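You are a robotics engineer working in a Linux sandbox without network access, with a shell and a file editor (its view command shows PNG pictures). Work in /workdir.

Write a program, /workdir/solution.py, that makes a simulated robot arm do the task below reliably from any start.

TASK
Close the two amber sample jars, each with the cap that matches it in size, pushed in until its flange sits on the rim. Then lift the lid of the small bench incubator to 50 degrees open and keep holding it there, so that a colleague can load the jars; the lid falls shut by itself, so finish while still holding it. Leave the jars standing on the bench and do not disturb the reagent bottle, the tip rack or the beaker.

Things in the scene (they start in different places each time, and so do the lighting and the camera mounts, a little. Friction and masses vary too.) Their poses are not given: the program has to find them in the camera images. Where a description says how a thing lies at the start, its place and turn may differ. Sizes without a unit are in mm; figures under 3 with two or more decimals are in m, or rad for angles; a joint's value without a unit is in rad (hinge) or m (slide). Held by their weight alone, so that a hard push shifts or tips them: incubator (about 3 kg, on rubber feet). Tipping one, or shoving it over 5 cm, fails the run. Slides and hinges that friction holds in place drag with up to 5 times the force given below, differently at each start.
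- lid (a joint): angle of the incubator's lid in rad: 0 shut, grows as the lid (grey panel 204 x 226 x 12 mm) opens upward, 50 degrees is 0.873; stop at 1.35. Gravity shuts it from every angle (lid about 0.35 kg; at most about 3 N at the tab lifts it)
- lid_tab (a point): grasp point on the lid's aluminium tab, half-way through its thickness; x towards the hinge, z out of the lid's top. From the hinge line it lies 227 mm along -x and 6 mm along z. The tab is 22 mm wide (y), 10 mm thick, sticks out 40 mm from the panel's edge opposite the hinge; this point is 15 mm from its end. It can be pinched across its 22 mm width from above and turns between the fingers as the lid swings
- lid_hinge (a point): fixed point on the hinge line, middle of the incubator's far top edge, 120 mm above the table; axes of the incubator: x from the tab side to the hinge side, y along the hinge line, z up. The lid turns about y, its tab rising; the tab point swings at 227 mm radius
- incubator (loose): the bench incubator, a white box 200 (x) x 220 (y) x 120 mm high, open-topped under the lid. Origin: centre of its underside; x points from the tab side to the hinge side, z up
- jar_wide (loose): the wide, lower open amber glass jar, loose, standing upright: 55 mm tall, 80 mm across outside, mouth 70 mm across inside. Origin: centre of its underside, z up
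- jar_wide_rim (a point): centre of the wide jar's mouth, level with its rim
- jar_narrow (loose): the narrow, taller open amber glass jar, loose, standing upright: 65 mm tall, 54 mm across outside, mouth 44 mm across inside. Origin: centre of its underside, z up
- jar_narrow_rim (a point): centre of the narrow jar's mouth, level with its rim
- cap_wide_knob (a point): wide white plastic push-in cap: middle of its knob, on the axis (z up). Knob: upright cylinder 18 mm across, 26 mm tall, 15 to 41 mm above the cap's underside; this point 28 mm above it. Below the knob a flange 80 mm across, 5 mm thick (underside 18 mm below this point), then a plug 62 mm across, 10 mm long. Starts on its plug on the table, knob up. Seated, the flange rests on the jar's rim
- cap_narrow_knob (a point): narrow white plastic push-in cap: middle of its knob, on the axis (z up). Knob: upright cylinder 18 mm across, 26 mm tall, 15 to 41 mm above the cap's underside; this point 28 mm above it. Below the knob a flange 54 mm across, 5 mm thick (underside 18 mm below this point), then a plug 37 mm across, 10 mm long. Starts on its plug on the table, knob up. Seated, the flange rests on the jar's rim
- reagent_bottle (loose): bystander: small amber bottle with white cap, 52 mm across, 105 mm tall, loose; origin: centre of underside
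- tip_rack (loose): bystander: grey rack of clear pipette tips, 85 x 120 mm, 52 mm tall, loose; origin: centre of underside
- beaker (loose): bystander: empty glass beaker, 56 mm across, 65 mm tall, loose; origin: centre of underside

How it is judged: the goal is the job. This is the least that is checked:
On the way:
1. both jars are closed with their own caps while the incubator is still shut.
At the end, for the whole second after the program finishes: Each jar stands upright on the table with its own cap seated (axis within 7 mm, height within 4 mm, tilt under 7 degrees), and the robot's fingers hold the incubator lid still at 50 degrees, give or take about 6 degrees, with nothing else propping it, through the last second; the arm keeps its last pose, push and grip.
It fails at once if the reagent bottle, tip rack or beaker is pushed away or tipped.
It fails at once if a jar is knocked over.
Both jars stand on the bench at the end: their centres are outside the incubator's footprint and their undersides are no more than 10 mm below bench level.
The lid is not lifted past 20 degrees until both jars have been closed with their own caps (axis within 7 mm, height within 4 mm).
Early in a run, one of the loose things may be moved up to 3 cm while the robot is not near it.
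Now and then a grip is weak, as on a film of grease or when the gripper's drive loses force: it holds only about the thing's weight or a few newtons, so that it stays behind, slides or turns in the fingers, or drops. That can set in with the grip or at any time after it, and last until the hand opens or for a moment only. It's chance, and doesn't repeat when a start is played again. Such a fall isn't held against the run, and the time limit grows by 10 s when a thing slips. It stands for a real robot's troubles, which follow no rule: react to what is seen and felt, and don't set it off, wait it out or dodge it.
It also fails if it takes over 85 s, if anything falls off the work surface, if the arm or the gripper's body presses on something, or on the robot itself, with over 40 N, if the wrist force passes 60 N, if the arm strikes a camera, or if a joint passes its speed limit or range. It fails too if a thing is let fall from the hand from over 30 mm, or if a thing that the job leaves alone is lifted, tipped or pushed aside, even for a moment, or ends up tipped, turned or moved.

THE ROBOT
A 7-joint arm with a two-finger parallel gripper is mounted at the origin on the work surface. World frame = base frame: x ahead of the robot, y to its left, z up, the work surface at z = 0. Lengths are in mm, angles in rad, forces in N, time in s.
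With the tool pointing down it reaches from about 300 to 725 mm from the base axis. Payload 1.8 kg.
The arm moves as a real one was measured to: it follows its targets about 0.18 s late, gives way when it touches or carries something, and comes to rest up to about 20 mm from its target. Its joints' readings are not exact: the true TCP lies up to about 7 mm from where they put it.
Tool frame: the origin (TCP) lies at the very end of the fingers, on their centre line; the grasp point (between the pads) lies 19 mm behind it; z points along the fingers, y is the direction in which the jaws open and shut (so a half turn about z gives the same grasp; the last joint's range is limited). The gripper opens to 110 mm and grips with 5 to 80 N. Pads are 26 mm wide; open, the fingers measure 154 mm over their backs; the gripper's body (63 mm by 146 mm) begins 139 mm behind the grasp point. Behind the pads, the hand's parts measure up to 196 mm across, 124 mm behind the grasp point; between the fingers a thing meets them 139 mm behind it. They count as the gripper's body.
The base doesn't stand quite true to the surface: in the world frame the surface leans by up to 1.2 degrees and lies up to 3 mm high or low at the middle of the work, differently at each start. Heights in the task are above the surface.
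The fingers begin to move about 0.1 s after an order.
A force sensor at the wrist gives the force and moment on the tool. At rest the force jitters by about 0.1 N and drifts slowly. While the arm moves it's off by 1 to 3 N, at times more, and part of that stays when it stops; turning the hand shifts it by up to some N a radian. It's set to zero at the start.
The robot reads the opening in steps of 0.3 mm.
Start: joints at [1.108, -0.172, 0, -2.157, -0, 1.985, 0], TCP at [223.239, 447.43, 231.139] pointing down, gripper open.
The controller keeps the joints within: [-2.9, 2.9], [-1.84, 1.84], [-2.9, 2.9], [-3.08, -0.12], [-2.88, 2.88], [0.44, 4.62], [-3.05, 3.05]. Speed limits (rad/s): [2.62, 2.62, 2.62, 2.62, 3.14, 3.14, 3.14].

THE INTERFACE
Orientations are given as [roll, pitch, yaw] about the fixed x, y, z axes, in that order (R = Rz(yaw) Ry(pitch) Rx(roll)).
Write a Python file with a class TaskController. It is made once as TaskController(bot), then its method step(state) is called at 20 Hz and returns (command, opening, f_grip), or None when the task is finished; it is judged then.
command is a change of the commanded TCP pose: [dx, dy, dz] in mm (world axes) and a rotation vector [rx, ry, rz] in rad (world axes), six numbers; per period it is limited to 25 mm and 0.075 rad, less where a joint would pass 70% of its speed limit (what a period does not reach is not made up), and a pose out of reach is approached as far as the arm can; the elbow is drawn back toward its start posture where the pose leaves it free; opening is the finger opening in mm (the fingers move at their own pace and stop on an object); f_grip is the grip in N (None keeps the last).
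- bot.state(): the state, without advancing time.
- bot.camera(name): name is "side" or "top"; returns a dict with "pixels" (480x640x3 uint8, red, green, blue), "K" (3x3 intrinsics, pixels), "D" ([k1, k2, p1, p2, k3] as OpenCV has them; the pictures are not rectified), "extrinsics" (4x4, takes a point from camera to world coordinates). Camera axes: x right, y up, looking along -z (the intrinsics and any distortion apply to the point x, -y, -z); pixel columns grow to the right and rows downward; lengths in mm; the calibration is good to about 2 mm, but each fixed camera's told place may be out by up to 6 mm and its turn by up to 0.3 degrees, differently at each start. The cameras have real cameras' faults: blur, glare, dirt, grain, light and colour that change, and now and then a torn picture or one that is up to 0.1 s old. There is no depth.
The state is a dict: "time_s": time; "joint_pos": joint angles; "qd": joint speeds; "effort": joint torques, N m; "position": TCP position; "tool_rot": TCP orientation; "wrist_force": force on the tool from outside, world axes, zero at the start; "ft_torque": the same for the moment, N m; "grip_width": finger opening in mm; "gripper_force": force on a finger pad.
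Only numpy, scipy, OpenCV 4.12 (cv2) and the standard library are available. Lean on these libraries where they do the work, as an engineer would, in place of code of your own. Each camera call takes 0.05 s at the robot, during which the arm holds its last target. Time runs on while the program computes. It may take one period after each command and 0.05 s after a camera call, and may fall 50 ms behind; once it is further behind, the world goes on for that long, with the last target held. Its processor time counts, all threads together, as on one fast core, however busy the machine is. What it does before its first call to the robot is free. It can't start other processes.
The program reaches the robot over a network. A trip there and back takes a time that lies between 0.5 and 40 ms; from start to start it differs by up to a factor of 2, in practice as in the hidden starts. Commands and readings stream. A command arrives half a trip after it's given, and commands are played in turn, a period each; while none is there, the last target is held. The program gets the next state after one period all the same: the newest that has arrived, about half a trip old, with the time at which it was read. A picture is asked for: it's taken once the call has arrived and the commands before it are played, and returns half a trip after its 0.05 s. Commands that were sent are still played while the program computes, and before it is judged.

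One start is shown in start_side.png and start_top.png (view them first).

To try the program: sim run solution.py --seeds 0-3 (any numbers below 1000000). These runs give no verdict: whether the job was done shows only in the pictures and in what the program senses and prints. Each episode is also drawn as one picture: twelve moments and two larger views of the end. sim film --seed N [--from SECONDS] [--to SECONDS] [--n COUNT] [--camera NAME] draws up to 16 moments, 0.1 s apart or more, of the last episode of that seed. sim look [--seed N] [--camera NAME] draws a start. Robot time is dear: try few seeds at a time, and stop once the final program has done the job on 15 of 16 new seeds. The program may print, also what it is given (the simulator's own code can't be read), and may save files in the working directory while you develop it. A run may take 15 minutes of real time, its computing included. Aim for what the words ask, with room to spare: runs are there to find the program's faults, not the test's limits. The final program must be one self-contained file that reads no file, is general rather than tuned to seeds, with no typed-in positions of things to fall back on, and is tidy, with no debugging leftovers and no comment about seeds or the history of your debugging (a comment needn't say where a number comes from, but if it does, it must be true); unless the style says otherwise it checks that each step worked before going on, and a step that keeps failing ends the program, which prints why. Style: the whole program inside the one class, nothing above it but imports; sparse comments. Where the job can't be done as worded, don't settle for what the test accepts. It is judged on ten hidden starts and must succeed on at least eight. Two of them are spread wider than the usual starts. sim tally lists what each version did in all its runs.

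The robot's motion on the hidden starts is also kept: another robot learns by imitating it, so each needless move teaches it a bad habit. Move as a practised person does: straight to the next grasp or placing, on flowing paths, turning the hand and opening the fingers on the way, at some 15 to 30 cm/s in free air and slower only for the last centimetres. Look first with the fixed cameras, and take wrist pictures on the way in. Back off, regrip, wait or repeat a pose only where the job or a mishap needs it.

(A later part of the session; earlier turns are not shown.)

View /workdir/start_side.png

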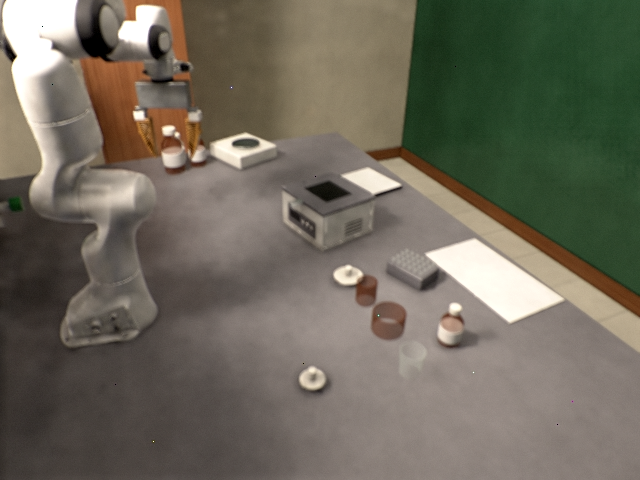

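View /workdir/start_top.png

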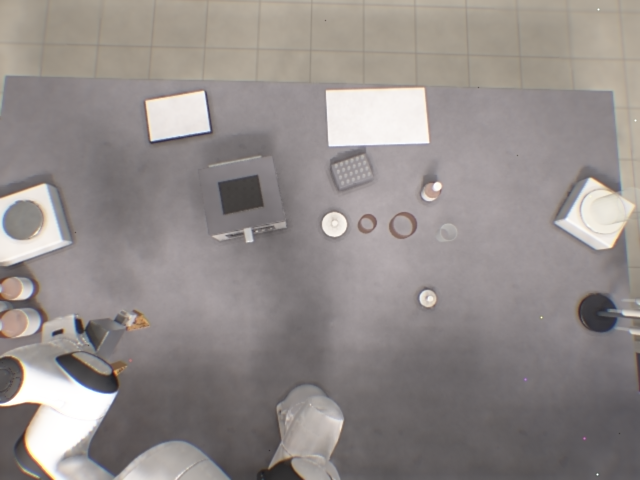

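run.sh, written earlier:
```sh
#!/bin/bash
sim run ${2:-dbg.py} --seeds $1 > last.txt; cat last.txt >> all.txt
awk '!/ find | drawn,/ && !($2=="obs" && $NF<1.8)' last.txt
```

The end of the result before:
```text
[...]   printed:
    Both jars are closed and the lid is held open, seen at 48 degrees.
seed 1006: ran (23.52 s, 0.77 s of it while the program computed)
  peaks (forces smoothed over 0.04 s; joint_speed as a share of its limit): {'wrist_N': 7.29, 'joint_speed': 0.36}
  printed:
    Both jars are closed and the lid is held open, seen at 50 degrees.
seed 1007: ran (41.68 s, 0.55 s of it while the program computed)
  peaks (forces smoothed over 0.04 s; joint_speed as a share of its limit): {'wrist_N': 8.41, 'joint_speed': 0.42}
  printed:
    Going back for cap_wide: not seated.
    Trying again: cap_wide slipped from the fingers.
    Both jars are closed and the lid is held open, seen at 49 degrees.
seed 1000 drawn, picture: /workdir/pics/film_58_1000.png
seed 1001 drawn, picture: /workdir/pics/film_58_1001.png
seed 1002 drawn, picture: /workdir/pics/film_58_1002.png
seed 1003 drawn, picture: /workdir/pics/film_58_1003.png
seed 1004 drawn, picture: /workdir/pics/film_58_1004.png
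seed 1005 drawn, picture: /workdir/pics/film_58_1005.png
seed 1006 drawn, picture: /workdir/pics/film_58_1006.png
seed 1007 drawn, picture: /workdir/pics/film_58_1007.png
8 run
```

```bash
cd /workdir; cat > ends.py <<'E'
import cv2,sys,numpy as np
ims=[]
for f in sys.argv[1:]:
    a=cv2.imread(f);h=a.shape[0];b=a[h-450:]
    im=np.hstack([b[70:300,100:470],b[90:380,790:1130][:,:]if False else cv2.resize(b[90:400,780:1130],None,fx=1,fy=1)[:230]]) if False else np.hstack([cv2.resize(b[70:300,100:470],(499,310)),b[90:400,780:1130]])
    cv2.putText(im,f[-8:-4],(3,20),0,.7,(0,255,255),2);ims.append(im)
cv2.imwrite('z.png',np.vstack([np.hstack(ims[i:i+2]) for i in range(0,len(ims),2)]))
E
python3 ends.py pics/film_58_100?.png; sim film --seed 1007 --from 6.5 --to 11 --n 16
```

View /workdir/z.png

View /workdir/pics/film_58_1007.png

```text
picture: /workdir/pics/part_1_1007.png
```

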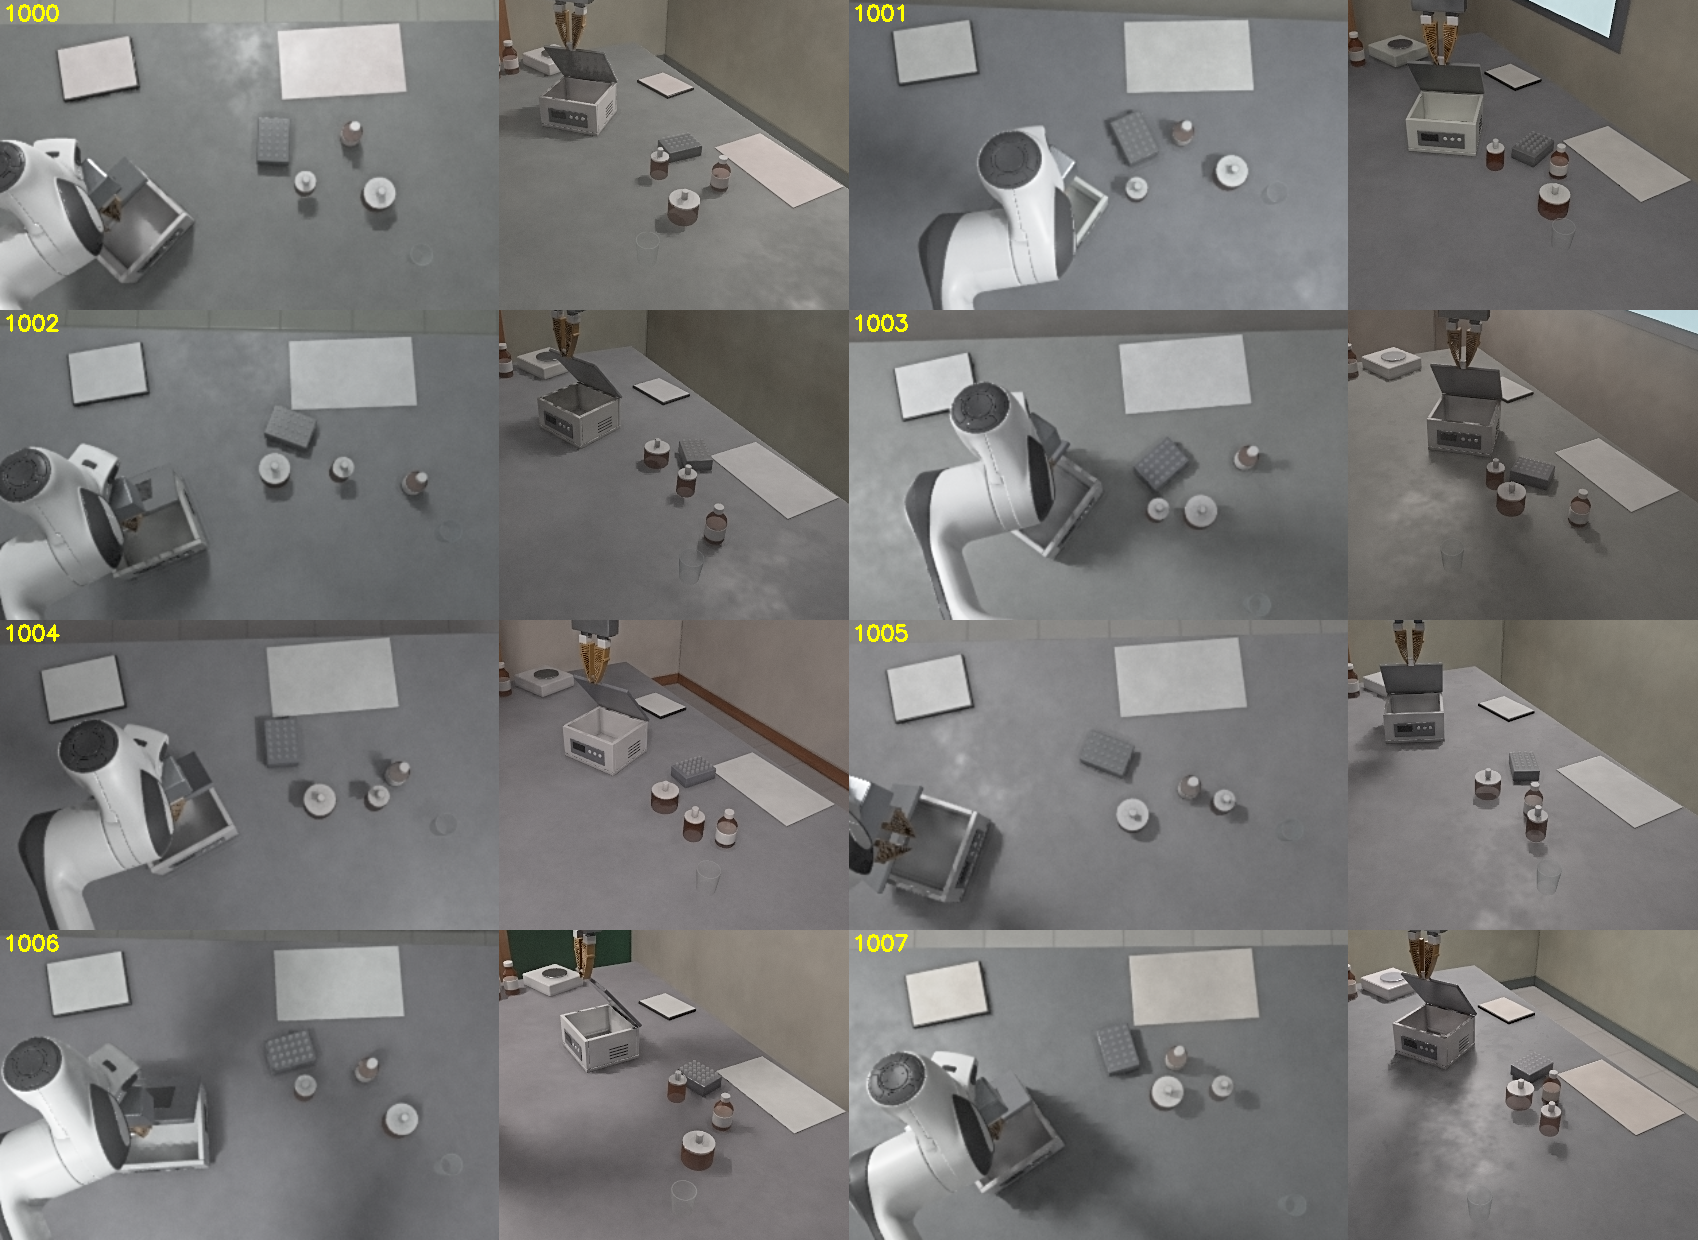

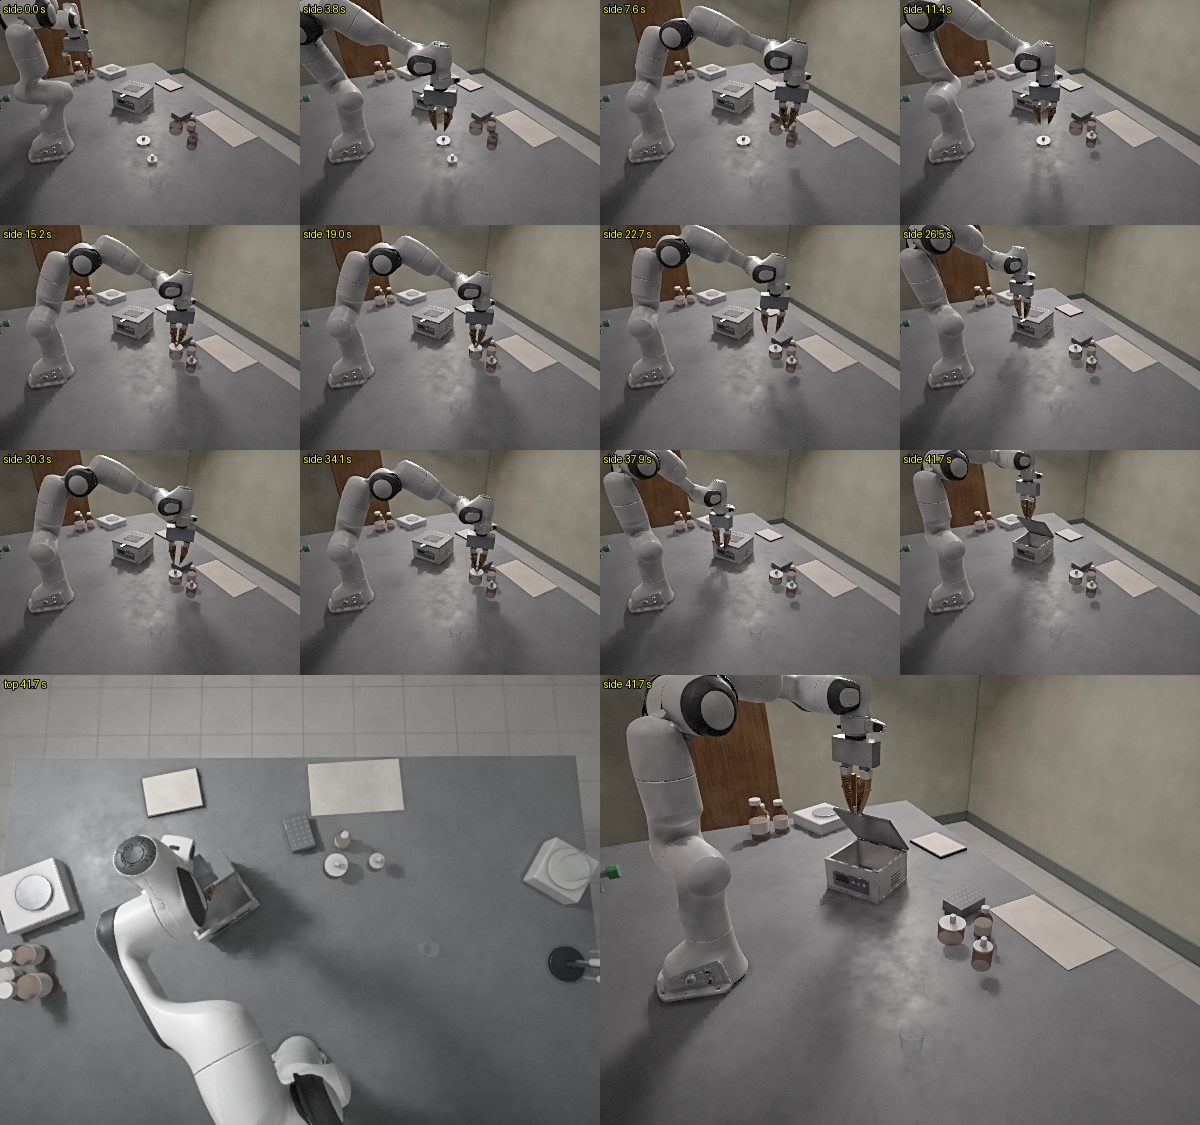

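```bash
cd /workdir; sim film --seed 1007 --from 12.5 --to 22.5 --n 16; sim film --seed 1007 --from 30 --to 36 --n 12; ls -t pics | head -2
```

```text
picture: /workdir/pics/part_2_1007.png
picture: /workdir/pics/part_3_1007.png
part_3_1007.png
part_2_1007.png
```

View /workdir/pics/part_2_1007.png

```bash
cd /workdir; cat >> dbg_tail.py <<'E'
    def press(s,seat):
        yield from Base.press(s,seat); s.note('pressed',s.tcp-seat,s.load,s.state['grip_width'])
    def compare(s,v,n,m,r):
        o=Base.compare(s,v,n,m,r); s.note('cmp',n,v['name'],o[1],o[0],o[2]-s.project(v,m)); return o
    def observe(s,e,sig,gate=np.inf):
        m=e(s.x);ok=Base.observe(s,e,sig,gate); s.note('ob',m,np.array(sig),ok); return ok
E
cat solution.py dbg_tail.py > dbg.py; ./run.sh 1007
```

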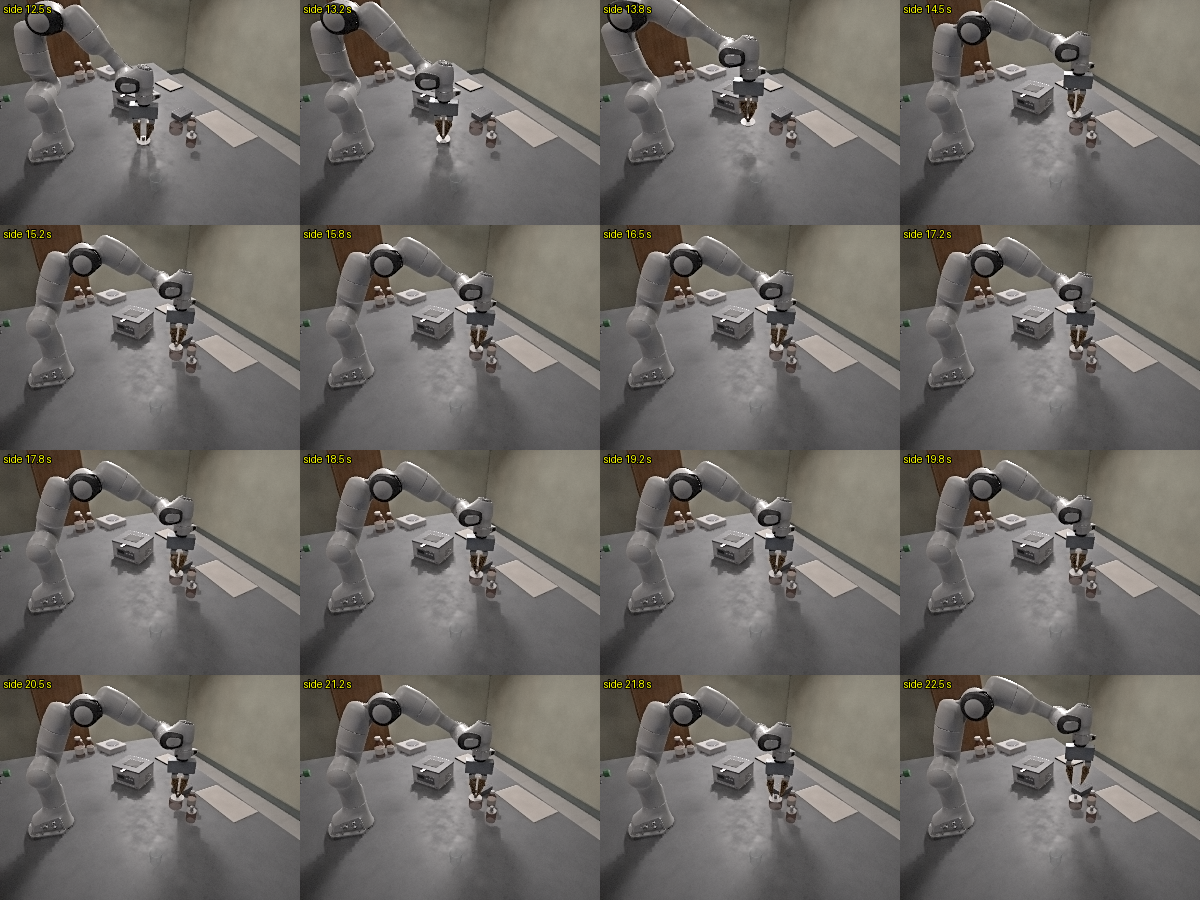

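```text
seed 1007: ran (25.78 s, 0.73 s of it while the program computed)
  peaks (forces smoothed over 0.04 s; joint_speed as a share of its limit): {'wrist_N': 8.6, 'joint_speed': 0.43}
  printed:
    id 21906208
    0.21 ob [ 0.25 -0.06] [0.2 0.2] True
    0.21 ob [ 0.29 -1.29] [0.46 1.05] True
    0.21 ob [-0.03 -0.06] [0.2 0.2] True
    0.21 ob [0.45 2.07] [0.76 1.71] True
    0.21 ob [-0.11  0.47] [0.2 0.2] True
    0.21 ob [0.13 1.29] [0.44 0.99] True
    0.21 ob [-0.37  0.19] [0.2 0.2] True
    0.21 ob [ 0.02 -0.63] [0.2  0.45] True
    0.21 ob [ 0.37 -0.34] [0.2 0.2] True
    0.21 ob [-0.07 -0.09] [0.31 0.69] True
    4.55 cmp cap_narrow side 0.69 0.64 [-0.06 -0.03]
    5.95 ob [ 0.24 -6.68] [0.4 0.4] True
    6.00 ob [-0.11] [0.2] True
    6.00 cmp cap_narrow side 0.79 0.65 [ 0.16 -0.09]
    6.00 ob [-0.16  0.09] [1.  0.9] True
    6.05 cmp incubator top 0.84 0.83 [ 0.   -0.02]
    6.05 cmp jar_wide top 0.86 0.85 [ 0.01 -0.  ]
    6.05 cmp jar_narrow top 0.85 0.83 [-5.47 -0.96]
    6.05 ob [5.47 0.96] [0.2 0.2] True
    6.10 cmp cap_wide top 0.93 0.92 [-0.04 -0.01]
    8.71 ob [0.06] [0.2] True
    8.71 cmp cap_narrow side 0.77 0.64 [-0.35  0.23]
    8.71 ob [ 0.35 -0.23] [1.  0.9] True
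    8.71 cmp jar_narrow side 0.8 0.64 [ 1.31 -1.78]
    8.71 ob [-1.31  1.78] [0.49 1.09] True
    9.51 pressed [ 1.13 -0.19 12.1 ] [-1.49  0.5   6.48] 14.87
    10.61 pressed [-0.38 -0.31 12.27] [-1.32  0.81  6.54] 14.87
    11.91 pressed [-0.11  0.37  2.49] [-1.59  0.78  7.11] 14.87
    11.91 ob [2.49] [1.5] True
    13.76 cmp cap_wide side 0.82 0.77 [-0.02  0.  ]
    15.21 ob [ 0.07 -6.64] [0.4 0.4] True
    15.27 ob [-0.45] [0.2] True
    15.27 cmp cap_wide side 0.84 0.77 [-0.02 -0.11]
    15.27 ob [0.02 0.11] [1.  0.9] True
    15.32 cmp incubator top 0.84 0.82 [ 0.   -0.02]
    15.32 cmp jar_wide top 0.86 0.85 [ 0. -0.]
    17.82 ob [-0.25] [0.2] True
    17.82 cmp cap_wide side 0.84 0.68 [ 0.15 -0.82]
    17.82 ob [-0.15  0.82] [1.  0.9] True
    17.82 cmp jar_wide side 0.67 0.54 [ 0.09 -0.26]
    18.62 pressed [0.38 0.03 0.97] [-1.74  0.49  5.24] 14.87
    18.62 ob [0.97] [1.5] True
    18.82 cmp incubator top 0.84 0.83 [-0.   -0.02]
    Both jars are closed and the lid is held open, seen at 49 degrees.
1 run
```

```bash
cd /workdir; awk '/^seed [0-9]+:/{s=$2} $2=="recheck"{l=$0; gsub(/[\[\]]/," ",l); n=split(l,a," "); d=sqrt(a[n]^2+a[n-1]^2); if((d>1&&$6>0.55)||(s=="22:"&&$3=="cap_wide")) print s,$0,d}' all.txt
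```

```text
3:     10.07 recheck cap_wide side 0.83 0.82 [-7.25  2.1 ] 7.54801
12:     11.48 recheck cap_narrow side 0.8 0.66 [ 3.97 -7.09] 8.12582
3:     9.83 recheck cap_wide side 0.83 0.82 [-7.24  2.11] 7.5412
5:     3.67 recheck cap_narrow side 0.66 0.63 [ 8.28 -0.18] 8.28196
7:     18.93 recheck incubator top 0.83 0.82 [-2.17 -7.9 ] 8.19261
8:     3.25 recheck cap_wide side 0.85 0.83 [ 4.89 -2.26] 5.38699
8:     18.12 recheck jar_narrow top 0.89 0.76 [ 1.12 -1.3 ] 1.71593
10:     22.77 recheck incubator top 0.84 0.6 [-4.01  4.67] 6.1554
10:     5.47 recheck incubator top 0.84 0.79 [-3.69  4.61] 5.90493
8:     3.24 recheck cap_wide side 0.85 0.83 [ 4.89 -2.24] 5.37863
9:     5.94 recheck jar_wide top 0.84 0.8 [-5.06  5.14] 7.21271
9:     15.46 recheck jar_wide side 0.8 0.83 [ 0.43 -1.08] 1.16245
11:     3.31 recheck cap_wide side 0.72 0.73 [5.16 3.19] 6.06644
13:     5.36 recheck incubator top 0.77 0.74 [ 7.12 -5.06] 8.73487
14:     5.89 recheck incubator top 0.84 0.81 [-1.95  4.93] 5.30164
17:     5.42 recheck cap_narrow top 0.88 0.88 [-4.29 -5.67] 7.11006
17:     10.07 recheck cap_narrow side 0.8 0.64 [-1.5   0.14] 1.50652
18:     5.22 recheck incubator top 0.75 0.75 [ 0.71 -5.35] 5.39691
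21:     5.05 recheck incubator top 0.83 0.83 [ 0.43 -7.33] 7.3426
22:     5.37 recheck cap_wide top 0.93 0.78 [0.06 0.04] 0.072111
22:     10.97 recheck cap_wide side 0.88 0.86 [-6.08 -1.66] 6.30254
```

```bash
cd /workdir && cat solution.py && cat run.sh ends.py
```

```text
import cv2
import numpy as np
from numpy.lib.stride_tricks import sliding_window_view
from scipy.ndimage import map_coordinates
from scipy.optimize import least_squares
from scipy.spatial.transform import Rotation


class TaskController:
    """Caps both jars, then lifts the incubator's lid and holds it.

    Outlines are fitted to the two fixed cameras' pictures. One Kalman filter holds the things' places together
    with the errors of the cameras, the bench and the arm. Motion is a sum of overlapping smooth strokes.
    """

    CAP_RADIUS = {"cap_wide": 40.0, "cap_narrow": 27.0}
    JAR_SIZE = {"jar_wide": (40.0, 55.0), "jar_narrow": (27.0, 65.0)}
    JAR_OF = {"cap_wide": "jar_wide", "cap_narrow": "jar_narrow"}
    # Height on each thing of its mark, the point that pictures measure.
    MARK = {"incubator": 132.0, "jar_wide": 27.5, "jar_narrow": 32.5, "cap_wide": 15.0, "cap_narrow": 15.0}
    PLUG, KNOB_GRASP, KNOB_OPENING, KNOB_GRIP = 10.0, 21.0, 38.0, 25.0
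    TAB_DEPTH, TAB_OPENING, TAB_GRIP = 13.0, 48.0, 15.0
    # The loaded hand stops about a degree short.
    LID_ANGLE = np.radians(51.0)
    # Along and across the side camera's line of sight.
    SEAT_SEARCH = ((0, 0), (5, 0), (-5, 0), (0, 5), (0, -5), (10, 0), (-10, 0))
    PERIOD, SPEED, TRIES = 0.05, 230.0, 4
    UP, MIDDLE = np.array([0.0, 0.0, 1.0]), np.array([500.0, 0.0, 0.0])

    # The arm, in SI units.
    LINKS = ((0, 0.333, 0), (0, 0, -1), (0, 0.316, 1), (0.0825, 0, 1), (-0.0825, 0.384, -1), (0, 0, 1), (0.088, 0, 1))
    TOOL_SPRING, JOINT_SPRING = (400, 400, 400, 15, 15, 15), (40, 30, 50, 25, 35, 25, 10)
    TOOL_DAMPER, JOINT_DAMPER = (37, 37, 37, 2, 2, 2), (4, 6, 5, 5, 3, 2, 1)
    FRICTION = np.array([1.0, 1.0, 0.65, 0.78, 0.65, 0.63, 0.3])
    DELAY, SMOOTHING = 0.12, 18.0
    # Usual offset of the true TCP from its reading, in mm: radial, tangential, up.
    ARM_OFFSET = (-5.0, 2.0, 0.0)

    # Mixes of log red, green and blue in which each kind of thing is lighter than its surroundings.
    COLOUR = {"incubator": (0.2, 0.6, 0.2), "cap": (0.2, 0.6, 0.2),
              "jar": (0.9, -1.0, -0.4), "fingers": (0.8, -0.1, -1.0)}
    PIXEL_NOISE = {"top": [0.2, 0.2], "side": [0.2, 0.45]}
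    PAD = 64

    # Parts of the filter's state.
    CAMERA = {"top": slice(0, 6), "side": slice(6, 12)}
    BENCH, ARM, ARM_SLOPE, IN_HAND = slice(12, 15), slice(15, 18), slice(18, 27), slice(27, 30)
    PLACE = {name: slice(30 + 3 * i, 33 + 3 * i) for i, name in enumerate(MARK)}

    class Stop(Exception):
        """The job can't go on."""

    class Mishap(Exception):
        """A step went wrong and can be tried again."""

    def __init__(self, bot):
        self.bot = bot
        camera = [3.0] * 3 + [0.0025] * 3
        spread = camera * 2 + [2.0, 0.01, 0.01] + [2.0, 2.0, 2.5] + [0.004] * 9 + [1.0] * 18
        self.x, self.cov = np.zeros(len(spread)), np.diag(np.square(spread))
        self.x[self.ARM] = self.ARM_OFFSET
        self.box_yaw, self.wider = 0.0, 0.0
        self.sightings, self.untouched = {}, list(self.MARK)
        self.program = self.job()

    def step(self, state):
        self.state = state
        try:
            return next(self.program, None)
        except self.Stop as reason:
            print("Stopped:", reason)
            return None

    # ---- the job ----

    def job(self):
        self.start_servo()
        self.survey()
        caps = min((list(self.JAR_OF), list(self.JAR_OF)[::-1]), key=self.route_length)
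        for _ in range(self.TRIES):
            for cap in caps:
                yield from self.persist(self.close_jar, self.recover_cap, cap)
            yield from self.persist(self.take_tab, self.let_go)
            top, side = self.look("top"), self.look("side")
            caps = [cap for cap in self.JAR_OF if self.is_askew(top, side, cap)]
            if not caps:
                angle = yield from self.persist(self.open_lid, self.let_go)
                seen = f", seen at {np.degrees(angle):.0f} degrees" if angle else ""
                print(f"Both jars are closed and the lid is held open{seen}.")
                return
            print(f"Going back for {' and '.join(caps)}: not seated.")
            yield from self.let_go()
            for cap in caps:
                if not self.find(top, side, cap, on_jar=True):
                    yield from self.recover_cap(cap)
        raise self.Stop("a cap won't stay seated")

    def persist(self, action, recover, *args):
        for attempt in range(1, self.TRIES + 1):
            try:
                return (yield from action(*args))
            except self.Mishap as mishap:
                if attempt == self.TRIES:
                    raise self.Stop(f"after {attempt} tries, {mishap}")
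                print(f"Trying again: {mishap}.")
            yield from recover(*args)

    def route_length(self, caps):
        stops = [self.where(name) for cap in caps for name in (cap, self.JAR_OF[cap])]
        stops = np.array([self.tcp, *stops, self.on_box(-127, 0)])
        return np.linalg.norm(np.diff(stops[:, :2], axis=0), axis=1).sum()

    def close_jar(self, cap):
        jar = self.JAR_OF[cap]
        if not self.holding:
            yield from self.pick(cap, self.knob_yaw(cap, jar))
        yield from self.travel(self.seat_position(cap))
        self.stroke(self.seat_position(cap) + (self.PLUG + 12) * self.UP, duration=0.7)
        yield from self.settle()
        side = self.look("side")
        self.measure_held(side, cap)
        self.recheck(side, jar)
        self.untouched = [name for name in self.untouched if name != jar]
        yield from self.seat(cap)
        yield from self.release()

    def pick(self, cap, yaw):
        self.opening = self.KNOB_OPENING + self.wider
        yield from self.travel(self.to_arm(self.where(cap, self.KNOB_GRASP)), yaw, 0.15)
        self.recheck(self.look("side"), cap)
        touched = yield from self.descend(self.to_arm(self.where(cap, self.KNOB_GRASP)), cap)
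        if touched is not None:
            self.observe(lambda x: (touched + self.arm_error(touched, x) - self.where(cap, x=x))[2:], [1.5], 3.0)
        yield from self.grip(18.0, self.KNOB_GRIP, cap)
        self.untouched = [name for name in self.untouched if name != cap]
        # The jaws centre the knob; along the pads and in height it stays where it stood.
        self.forget(self.IN_HAND, 0.0, [20.0, 0.3, 20.0])
        across = self.tool[:, [0, 2]]
        self.observe(lambda x: (self.held(x) - self.where(cap, x=x)) @ across, [0.4, 0.4])
        side = self.look("side")
        self.measure_held(side, cap)
        top = self.look("top")
        hidden = [name for name in self.untouched if not self.recheck(top, name)]
        if self.JAR_OF[cap] in hidden:
            self.recheck(side, self.JAR_OF[cap])

    def seated_mark(self, cap, x=None):
        jar = self.JAR_OF[cap]
        return self.where(jar, self.JAR_SIZE[jar][1] + self.MARK[cap] - self.PLUG, x)

    def seat_position(self, cap):
        return self.tcp + self.seated_mark(cap) - self.held(self.x)

    def seat(self, cap):
        """Lower the plug into the mouth. If it stops high, on the rim, try to either side of the aim."""
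        aim = self.seat_position(cap)
        sight = (aim - self.side_camera) * [1, 1, 0]
        sight /= np.linalg.norm(sight)
        places = [aim + along * sight + across * np.cross(self.UP, sight) for along, across in self.SEAT_SEARCH]
        levels, seated, last = [], aim[2], aim
        while places:
            place = places.pop(0)
            if np.linalg.norm((place - self.goal[:3])[:2]) > 3.5:
                self.stroke(np.r_[place[:2], self.goal[2]], duration=0.3)
                yield from self.play(0.15)
            yield from self.press(place)
            levels.append(self.tcp[2])
            # Two stops a plug's length apart tell mouth from rim even if the cap has slid in the fingers.
            if len(levels) > 1 and np.ptp(levels) > 0.7 * self.PLUG > np.ptp(levels[:-1]):
                seated = min(levels)
                places.insert(0, last)
            if levels[-1] < seated + 0.4 * self.PLUG:
                self.observe(lambda x: (self.held(x) - self.seated_mark(cap, x))[2:], [1.5], 2.5)
                return
            last = place
            self.stroke(self.tcp + (self.PLUG + 4) * self.UP, duration=0.35)
            yield from self.play(0.1)
        raise self.Mishap(f"{cap} keeps landing on the rim")

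    def press(self, seat):
        """Go down until something keeps pushing back."""
        rest, firm = self.load[2], 0
        self.feedback = np.diag([1.0, 1.0, 0.0])
        self.stroke(np.r_[seat[:2], self.goal[2]], duration=0.3)
        self.stroke(seat - 6 * self.UP, duration=0.3 + 0.022 * (self.goal[2] - seat[2]))
        while firm < 3:
            if self.tcp[2] < seat[2] - 18 or self.goal[2] < seat[2] - 35:
                raise self.Mishap("the cap met no jar")
            if not firm and self.remaining < 0.15:
                self.stroke(self.goal[:3] - 2 * self.UP, duration=0.25)
            yield from self.tick()
            firm = firm + 1 if self.load[2] - rest > (2.0 if firm else 4.5) else 0
            if firm:
                self.halt()

    def recover_cap(self, cap):
        """Find the cap again, or its jar if the cap is held, drawing the hand out of the way if need be."""
        self.halt()
        self.feedback = np.eye(3)
        if not self.holding:
            self.opening = self.KNOB_OPENING
            yield from self.pause(0.2)
            if np.linalg.norm((self.tcp - self.where(cap))[:2]) < 30:
                self.stroke(np.r_[self.goal[:2], max(self.goal[2], self.where(cap, 90)[2])])
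                yield from self.play()
                if self.spot(self.look("side"), cap, self.where(cap), 10)[0] > 0.62:
                    return
        bearing = np.arctan2(self.tcp[1], self.tcp[0])
        for swing in (0.6, -0.6):
            yield from self.travel(330 * np.array([np.cos(bearing + swing), np.sin(bearing + swing), 0.0]))
            yield from self.play()
            top, side = self.look("top"), self.look("side")
            if self.holding and self.find(top, side, self.JAR_OF[cap]):
                return
            if not self.holding and self.find(top, side, cap, on_jar=True):
                return
        raise self.Stop(f"{self.JAR_OF[cap] if self.holding else cap} can't be found standing upright")

    def take_tab(self):
        self.opening = self.TAB_OPENING + self.wider
        self.recheck(self.look("top"), "incubator")
        yield from self.travel(self.to_arm(self.on_box(-128, 140)), self.box_yaw)
        yield from self.descend(self.to_arm(self.on_box(-128, 126 - self.TAB_DEPTH)), "the tab")
        yield from self.grip(22.0, self.TAB_GRIP, "the tab")

    def open_lid(self):
        if not self.holding:
            yield from self.take_tab()
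        axis = np.array([-np.sin(self.box_yaw), np.cos(self.box_yaw), 0.0])
        spoke = self.tcp - self.to_arm(self.on_box(100, 120))
        spoke = (spoke - axis * (spoke @ axis)) * [1, 1, 0] + (self.on_box(-128, 126) - self.on_box(100, 120)) * self.UP
        rest = self.load
        spoke = yield from self.swing(axis, spoke, self.LID_ANGLE, rest)
        seen = self.lid_angle(self.look("side"))
        angle = seen or self.LID_ANGLE
        if angle < self.LID_ANGLE - np.radians(4.5) or self.state["gripper_force"] < 0.4 * self.TAB_GRIP:
            yield from self.swing(axis, spoke, 0.03 - angle, rest)
            raise self.Mishap("the tab is sliding in the fingers")
        return seen

    def swing(self, axis, spoke, angle, rest):
        """Carry the tab round the hinge, giving way to any pull across the arc; gives the turned spoke."""
        centre, last = self.tcp - spoke, spoke
        count, steady = round(1.5 / self.PERIOD), 0
        for i in range(1, 3 * count):
            turned = Rotation.from_rotvec(axis * angle * self.ease(i / count)).apply(spoke)
            self.base[:3] += turned - last
            last = turned
            tangent = np.cross(axis, turned) / np.linalg.norm(turned)
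            self.feedback = np.outer(tangent, tangent)
            pull = (np.eye(3) - self.feedback) @ (self.load - rest)
            self.trim += 0.12 * pull * max(0.0, 1 - 2.0 / (np.linalg.norm(pull) + 1e-6))
            yield from self.tick()
            steady = steady + 1 if i > count and abs((centre + turned - self.tcp) @ tangent) < 6.0 else 0
            if steady == 3:
                self.feedback = np.zeros((3, 3))
                yield from self.pause(0.3)
                return turned
        raise self.Stop("the lid won't follow the hand")

    def let_go(self):
        self.halt()
        self.holding, self.feedback, self.opening = None, np.eye(3), self.TAB_OPENING
        yield from self.pause(0.6)

    def knob_yaw(self, cap, jar):
        """Jaws across the side camera's line of sight, turned as little as keeps them off the incubator."""
        sight = (self.where(cap) + self.where(jar)) / 2 - self.side_camera
        yaws = np.arctan2(sight[1], sight[0]) + np.radians(np.arange(-90, 41, 5))
        corners = np.array([[x, y, 0] for x in (-20, 20) for y in (-65, 65)], float)

        def cost(yaw):
            turned = Rotation.from_euler("z", yaw).apply(corners)
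            gap = min(self.box_distance(self.where(cap) + turned), self.box_distance(self.where(jar) + 0.8 * turned))
            return abs(yaw - np.arctan2(sight[1], sight[0])) + 0.2 * max(0.0, 15.0 - gap)

        return min(yaws, key=cost)

    def box_distance(self, points):
        local = Rotation.from_euler("z", -self.box_yaw).apply(points - self.where("incubator"))[:, :2]
        outside = np.abs(local + [10, 0]) - [115, 113]
        return np.min(np.linalg.norm(np.maximum(outside, 0), axis=1) + np.minimum(outside.max(axis=1), 0))

    # ---- moves ----

    def travel(self, target, yaw=None, overlap=0.25):
        """Rise and cross to above the target, clear of the bottle and, near it, of the incubator."""
        start = self.goal[:3]
        near_box = self.box_distance(np.linspace(start, target, 30)) < 60
        clear = (160.0 if near_box else 130.0) + (self.KNOB_GRASP if self.holding else 0.0)
        lowest = self.on_bench(start, clear)[2]
        if start[2] < lowest - 5:
            self.stroke(np.r_[start[:2], lowest])
            yield from self.play(0.4 * self.remaining)
        self.stroke(np.r_[target[:2], max(self.on_bench(target, clear)[2], target[2] + 30)], yaw)
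        yield from self.play(overlap)

    def descend(self, target, what):
        """Come down around a knob or tab, slowly at the end; gives the place of a touch, if there is one."""
        if np.linalg.norm((target - self.goal[:3])[:2]) > 6:
            self.stroke(np.r_[target[:2], self.goal[2]], duration=0.45)
            yield from self.play(0.3)
        self.stroke(target + 16 * self.UP)
        yield from self.play(0.3)
        self.stroke(target, duration=0.6)
< truncated lines 306-569 >
...e, other["name"]] = other if agrees else None
        return True

    def measure_held(self, view, cap):
        """The fingers show where the cap is across the line of sight, its flange whether it has slid."""
        tip = self.tcp + self.arm_error(self.tcp, self.x)
        score, tip_pixel = self.spot(view, "fingers", tip, 7)
        if score > 0.6:
            up = self.project(view, tip - self.tool[:, 2]) - self.project(view, tip)
            across = np.array([[up[1], -up[0]]]) / np.linalg.norm(up)
            self.observe(lambda x: across @ (self.project(view, self.tcp + self.arm_error(self.tcp, x), x) - tip_pixel),
                         [0.2], 4.5)
        score, before, pixel = self.compare(view, cap, self.held(self.x), 7)

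        def miss(x):
            return self.project(view, self.held(x), x) - pixel

        if score > 0.45 and not self.observe(miss, [1.0, 0.9], 3.0) and score > 0.6:
            self.cov[self.IN_HAND, self.IN_HAND] += np.diag([1.0, 0.0, 64.0])
            self.observe(miss, [1.0, 0.9], 3.0)

    def is_askew(self, top, side, cap):
        """A cap caught on the rim stands off centre or high. If it has gone, the open jar shows instead."""
        mark, jar = self.seated_mark(cap), self.JAR_OF[cap]
        above, top_pixel = self.spot(top, cap, mark, 6)
        if above < 0.7:
            return self.spot(top, jar, self.where(jar), 4)[0] > 0.65
        height = mark[2] - self.on_bench(mark, 0.0)[2]
        off = self.on_bench(self.unproject(top, top_pixel, height, mark), height) - mark
        beside, side_pixel = self.spot(side, cap, mark, 3)
        fit = least_squares(lambda p: np.r_[3 * (self.project(top, p) - top_pixel), self.project(side, p) - side_pixel],
                            mark, method="lm")
        return np.linalg.norm(off) > 6.3 or (beside > 0.5 and fit.x[2] - mark[2] > 1.8)

    def unhidden(self, view, name, mark):
        """Which of a thing's edge points the camera sees past the fingers and a cap between them."""
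        eye = view["extrinsics"][:3, 3]
        points = mark + self.edges(name, mark - eye)[0]
        rays = (eye - points) / (eye - points)[:, 2:]
        probes = points[:, None] + np.arange(0.0, 120.0, 3.0)[:, None] * rays[:, None]
        x, y, z = np.moveaxis((probes - self.tcp) @ self.tool, 2, 0)
        hidden = (z < 4) & (np.abs(x) < 17) & (np.abs(y) < self.state["grip_width"] / 2 + 8 - 0.35 * z)
        if self.holding and self.holding[0] != name:
            offset = probes - self.held(self.x)
            within = np.linalg.norm(offset[..., :2], axis=2) < self.CAP_RADIUS[self.holding[0]] + 3
            hidden |= within & (offset[..., 2] > -18) & (offset[..., 2] < 3)
        return ~hidden.any(axis=1)

    # ---- pictures ----

    def look(self, camera, frames=1):
        shots = [self.bot.camera(camera) for _ in range(frames)]
        self.state = self.bot.state()
        rgb = sum(shot["pixels"].astype(np.float32) for shot in shots) / frames
        rgb = cv2.copyMakeBorder(rgb, *[self.PAD] * 4, cv2.BORDER_REPLICATE)
        return dict(shots[0], name=camera, log=cv2.log(cv2.GaussianBlur(rgb, (5, 5), 0.7) + 12.0))

    def channel(self, view, name):
        """The picture as the thing stands out light in it, and its gradients, with any clear edge near one."""
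        mix = self.COLOUR[name.split("_")[0]]
        if mix not in view:
            image = cv2.transform(view["log"], np.array([mix]))
            gx, gy = (cv2.Sobel(image, cv2.CV_32F, *d, scale=0.125) for d in ((1, 0), (0, 1)))
            size = cv2.magnitude(gx, gy)
            size += 3.0 * np.median(size[150:-150:5, 150:-150:5]) + 0.005
            view[mix] = image, gx / size, gy / size
        return view[mix]

    def project(self, view, points, x=None):
        shift = (self.x if x is None else x)[self.CAMERA[view["name"]]]
        pose = view["extrinsics"]
        local = (points - pose[:3, 3] - shift[:3]) @ pose[:3, :3] * [1, -1, -1]
        pixels = cv2.projectPoints(local.reshape(-1, 3), shift[3:], np.zeros(3), view["K"], view["D"])[0]
        return pixels.reshape(local.shape[:-1] + (2,)) + self.PAD

    def unproject(self, view, pixel, height, near):
        fit = least_squares(lambda xy: self.project(view, self.on_bench(xy, height)) - pixel, near[:2], method="lm")
        return fit.x

    @staticmethod
    def ring(radius):
        angle = np.linspace(0, 2 * np.pi, 40, endpoint=False)
        out = np.stack([np.cos(angle), np.sin(angle), 0 * angle], axis=1)
        return radius * out, out[:, [1, 0, 2]] * [-1, 1, 0]

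    def cap_edges(self, name, sight):
        points, along = self.ring(self.CAP_RADIUS[name])
        points[points @ sight < 0, 2] = -3.5
        return points, along, np.ones(len(points), bool)

    def jar_edges(self, name, sight):
        radius, height = self.JAR_SIZE[name]
        points, along = self.ring(radius)
        level = np.where(points @ sight + radius ** 2 > 0, height / 2, -height / 2)[:, None] * self.UP
        parts = [(points + level, along)]
        lean = np.linalg.norm(sight[:2]) / -sight[2]
        away = sight * [1, 1, 0] / np.linalg.norm(sight[:2])
        if lean < 0.6:
            inner = radius - 5.0
            seen = np.abs(points @ away) / radius > lean * height / (2 * inner)
            parts.append(((points * inner / radius - level)[seen], -along[seen]))
        else:
            for side in (1, -1):
                flank = side * radius * np.cross(away, self.UP) + np.linspace(-0.4, 0.4, 7)[:, None] * height * self.UP
                parts.append((flank, np.tile(side * self.UP, (7, 1))))
        points, along = map(np.vstack, zip(*parts))
        return points, along, np.ones(len(points), bool)

    def finger_edges(self, sight):
        """The tapering backs of both fingers and, if it shows, the gap between them, from the TCP."""
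        sight, half = sight @ self.tool, self.state["grip_width"] / 2
        faces = [(1, half + 2, 0.36, 15)]
        if 26 * abs(sight[1]) < (2 * half - 4) * abs(sight[0]):
            faces.append((-1, half + 2, 0.0, 30))
        points, along = [], []
        for side in (1, -1):
            for facing, offset, taper, lowest in faces:
                line = np.array([0, side * taper, -1.0])
                outward = np.cross(line, sight)
                sense = np.sign(outward[1] * side * facing)
                corner = np.array([13 * np.sign(outward[0]) * sense, side * offset, 0])
                points += [corner + height * line for height in np.linspace(lowest, 75, 12)]
                along += [-sense * line] * 12
        return np.array(points) @ self.tool.T, np.array(along) @ self.tool.T, np.ones(len(points), bool)

    @staticmethod
    def lid_edges(yaw):
        """The lid's dark window, light tab and rim, from the middle of its top."""
        lines = np.array([(50, 60, 50, -60, 10, 1), (50, -60, -50, -60, 9, 1), (-50, -60, -50, 60, 10, 1),
                          (-50, 60, 50, 60, 9, 1), (-104, 11, -142, 11, 6, 1), (-142, 11, -142, -11, 3, 1),
                          (-142, -11, -104, -11, 6, 1), (102, 113, -102, 113, 7, 0), (-102, 113, -102, -113, 6, 0),
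                          (-102, -113, 102, -113, 7, 0)])
        x0, y0, x1, y1, count, signed = np.repeat(lines, lines[:, 4], axis=0).T
        share = np.concatenate([np.arange(1, n + 1) for n in lines[:, 4]]) / (count + 1)
        along = np.stack([x1 - x0, y1 - y0, 0 * x0], axis=1)
        points = np.stack([x0, y0, 0 * x0], axis=1) + share[:, None] * along
        turn = Rotation.from_rotvec([0, 0, yaw])
        return turn.apply(points), turn.apply(along / 100), signed > 0

    def edges(self, name, sight, yaw=None):
        """Edge points about a thing's mark, their directions, and which edges have a known lighter side."""
        if name == "fingers":
            return self.finger_edges(sight)
        if name == "incubator":
            return self.lid_edges(self.box_yaw if yaw is None else yaw)
        return self.jar_edges(name, sight) if name in self.JAR_SIZE else self.cap_edges(name, sight)

    def outline(self, view, name, mark, yaw=None):
        """The edges as pixels, with normals towards the lighter side."""
        points, along, signed = self.edges(name, mark - view["extrinsics"][:3, 3], yaw)
        return *self.draw(view, mark + points, along), signed

    def draw(self, view, points, along):
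        pixels, ahead = self.project(view, np.array([points, points + along]))
        normals = (ahead - pixels)[:, ::-1] * [1, -1]
        return pixels, normals / np.linalg.norm(normals, axis=1, keepdims=True)

    def scan(self, view, name, outline, reach):
        """The best score of an outline shifted by up to reach pixels, and that shift."""
        pixels, normals, signed = outline
        _, gx, gy = self.channel(view, name)
        u, v = (np.rint(pixels).astype(int) - reach).T
        size = 2 * reach + 1
        if min(u.min(), v.min()) < 0 or u.max() + size > gx.shape[1] or v.max() + size > gx.shape[0]:
            return 0.0, np.zeros(2)
        nx, ny = normals.astype(np.float32).T[:, :, None, None]
        agree = sliding_window_view(gx, (size, size))[v, u] * nx + sliding_window_view(gy, (size, size))[v, u] * ny
        agree[~signed] = np.abs(agree[~signed])
        _, best, _, at = cv2.minMaxLoc(agree.mean(axis=0))
        return best, np.array(at, float) - reach

    def refine(self, view, name, outline, shift, turning=None):
        """Robust sub-pixel fit of an outline to the nearest edges: its shift, swelling and, if asked for, turn."""
        pixels, normals = (part[outline[2]] for part in outline[:2])
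        columns = [*normals.T, np.ones(len(normals))]
        if turning is not None:
            columns.append(np.sum(turning[outline[2]] * normals, axis=1))
        design, steps = np.array(columns).T, np.arange(-3.0, 3.01, 0.125)
        damping = np.diag([1e-3, 1e-3, 1.0, 1e-3][:len(columns)])
        fit = np.r_[shift, np.zeros(len(columns) - 2)]
        for _ in range(2):
            start = design @ fit
            probes = pixels[:, None] + (start[:, None] + steps)[..., None] * normals[:, None]
            profile = map_coordinates(self.channel(view, name)[0], [probes[..., 1], probes[..., 0]], order=1)
            rise = np.maximum(profile[:, 8:] - profile[:, :-8], 1e-4)
            peaked = (rise / rise.max(axis=1, keepdims=True)) ** 4 * np.exp(-steps[4:-4] ** 2 / 6)
            found = start + peaked @ steps[4:-4] / peaked.sum(axis=1)
            trust = np.minimum(rise.max(axis=1) / np.median(rise.max(axis=1)), 1.0) ** 2
            for _ in range(4):
                weighted = design.T * trust / (1 + ((found - design @ fit) / 0.4) ** 2)
                fit = np.linalg.solve(weighted @ design + damping, weighted @ found)
        return fit

    def spot(self, view, name, mark, reach, yaw=None, seen=slice(None)):
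        """The score and pixel of a thing's mark, looked for within reach pixels of where it is expected."""
        outline = [part[seen] for part in self.outline(view, name, mark, yaw)]
        if outline[2].sum() <= 8:
            return 0.0, self.project(view, mark)
        score, shift = self.scan(view, name, outline, reach)
        return score, self.project(view, mark) + self.refine(view, name, outline, shift)[:2]

    def candidates(self, top, side, name, rest):
        """Score, place and yaw of the best matches from above, each checked from the side."""
        height, boxy = rest + self.MARK[name], name == "incubator"
        tile, reach = (220, 41) if boxy else (130, 23)
        matches = []
        for x in np.arange(190 + tile / 2, 850, tile):
            for y in np.arange(-650 + tile / 2, 650, tile):
                if 250 < np.hypot(x, y) < 830:
                    mark = self.on_bench([x, y], height)
                    for yaw in np.arctan2(y, x) + np.radians(np.arange(-88, 89, 8)) if boxy else [0.0]:
                        matches.append((*self.scan(top, name, self.outline(top, name, mark, yaw), reach), mark, yaw))
        jars = [self.where(jar) for jar in self.JAR_SIZE if jar != name and not rest]
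        for _, shift, mark, yaw in sorted(matches, key=lambda m: -m[0])[:6]:
            place = self.unproject(top, self.project(top, mark) + shift, height, mark)
            mark = self.on_bench(place, height)
            if any(np.linalg.norm((mark - jar)[:2]) < 30 for jar in jars):
                continue
            if boxy:
                yaw = self.lid_yaw(top, mark, yaw)
            above, beside = self.spot(top, name, mark, 3, yaw)[0], self.spot(side, name, mark, 8, yaw)[0]
            yield (2 * above + beside) / 3, np.r_[place, rest], yaw

    def lid_yaw(self, view, mark, yaw):
        yaw = max(yaw + np.radians(np.arange(-12, 13, 3)),
                  key=lambda y: self.scan(view, "incubator", self.outline(view, "incubator", mark, y), 4)[0])
        outline = self.outline(view, "incubator", mark, yaw)
        turning = (self.outline(view, "incubator", mark, yaw + 0.01)[0] - outline[0]) / 0.01
        return yaw + self.refine(view, "incubator", outline, self.scan(view, "incubator", outline, 4)[1], turning)[3]

    def lid_angle(self, side):
        """The raised lid's angle from its three free edges, or None if they don't show clearly."""
        run = np.linspace(0.05, 0.95, 14)[:, None]
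        corners = np.array([[-40, -113, 12], [-202, -113, 12], [-202, 113, 12], [-202, 113, 2], [-40, 113, 2]])
        lines = [(a, b - a) for a, b in zip(corners[[0, 1, 3]], corners[[1, 2, 4]])]
        points = np.vstack([start + run * span for start, span in lines])
        along = np.repeat([span / 200 for _, span in lines], len(run), axis=0)
        angles, scores = self.LID_ANGLE + np.radians(np.arange(-10, 6)), []
        for angle in angles:
            turn = Rotation.from_euler("yz", [angle, self.box_yaw])
            outline = self.draw(side, self.on_box(100, 120) + turn.apply(points), turn.apply(along))
            scores.append(self.scan(side, "incubator", (*outline, np.zeros(len(points), bool)), 0)[0])
        scores = np.convolve(scores, [0.25, 0.5, 0.25], "same")
        # Smaller angles also match, on the panel's lower edges.
        return angles[scores >= 0.94 * scores.max()][-1] if scores.max() > 0.58 else None
#!/bin/bash
sim run ${2:-dbg.py} --seeds $1 > last.txt; cat last.txt >> all.txt
awk '!/ drawn,| fingers 0| held 0/ && !($1<1 && $2=="find") && !($2=="recheck" && $6>.5 && !/[1-9][0-9]*\.[0-9]* *\]|\[[ -]*[1-9]/) && !($2=="obs" && $NF<1.8)' last.txt
import cv2,sys,numpy as np
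ims=[]
for f in sys.argv[1:]:
    a=cv2.imread(f);h=a.shape[0];b=a[h-450:]
    im=np.hstack([b[70:300,100:470],b[90:380,790:1130][:,:]if False else cv2.resize(b[90:400,780:1130],None,fx=1,fy=1)[:230]]) if False else np.hstack([cv2.resize(b[70:300,100:470],(499,310)),b[90:400,780:1130]])
    cv2.putText(im,f[-8:-4],(3,20),0,.7,(0,255,255),2);ims.append(im)
cv2.imwrite('z.png',np.vstack([np.hstack(ims[i:i+2]) for i in range(0,len(ims),2)]))
```

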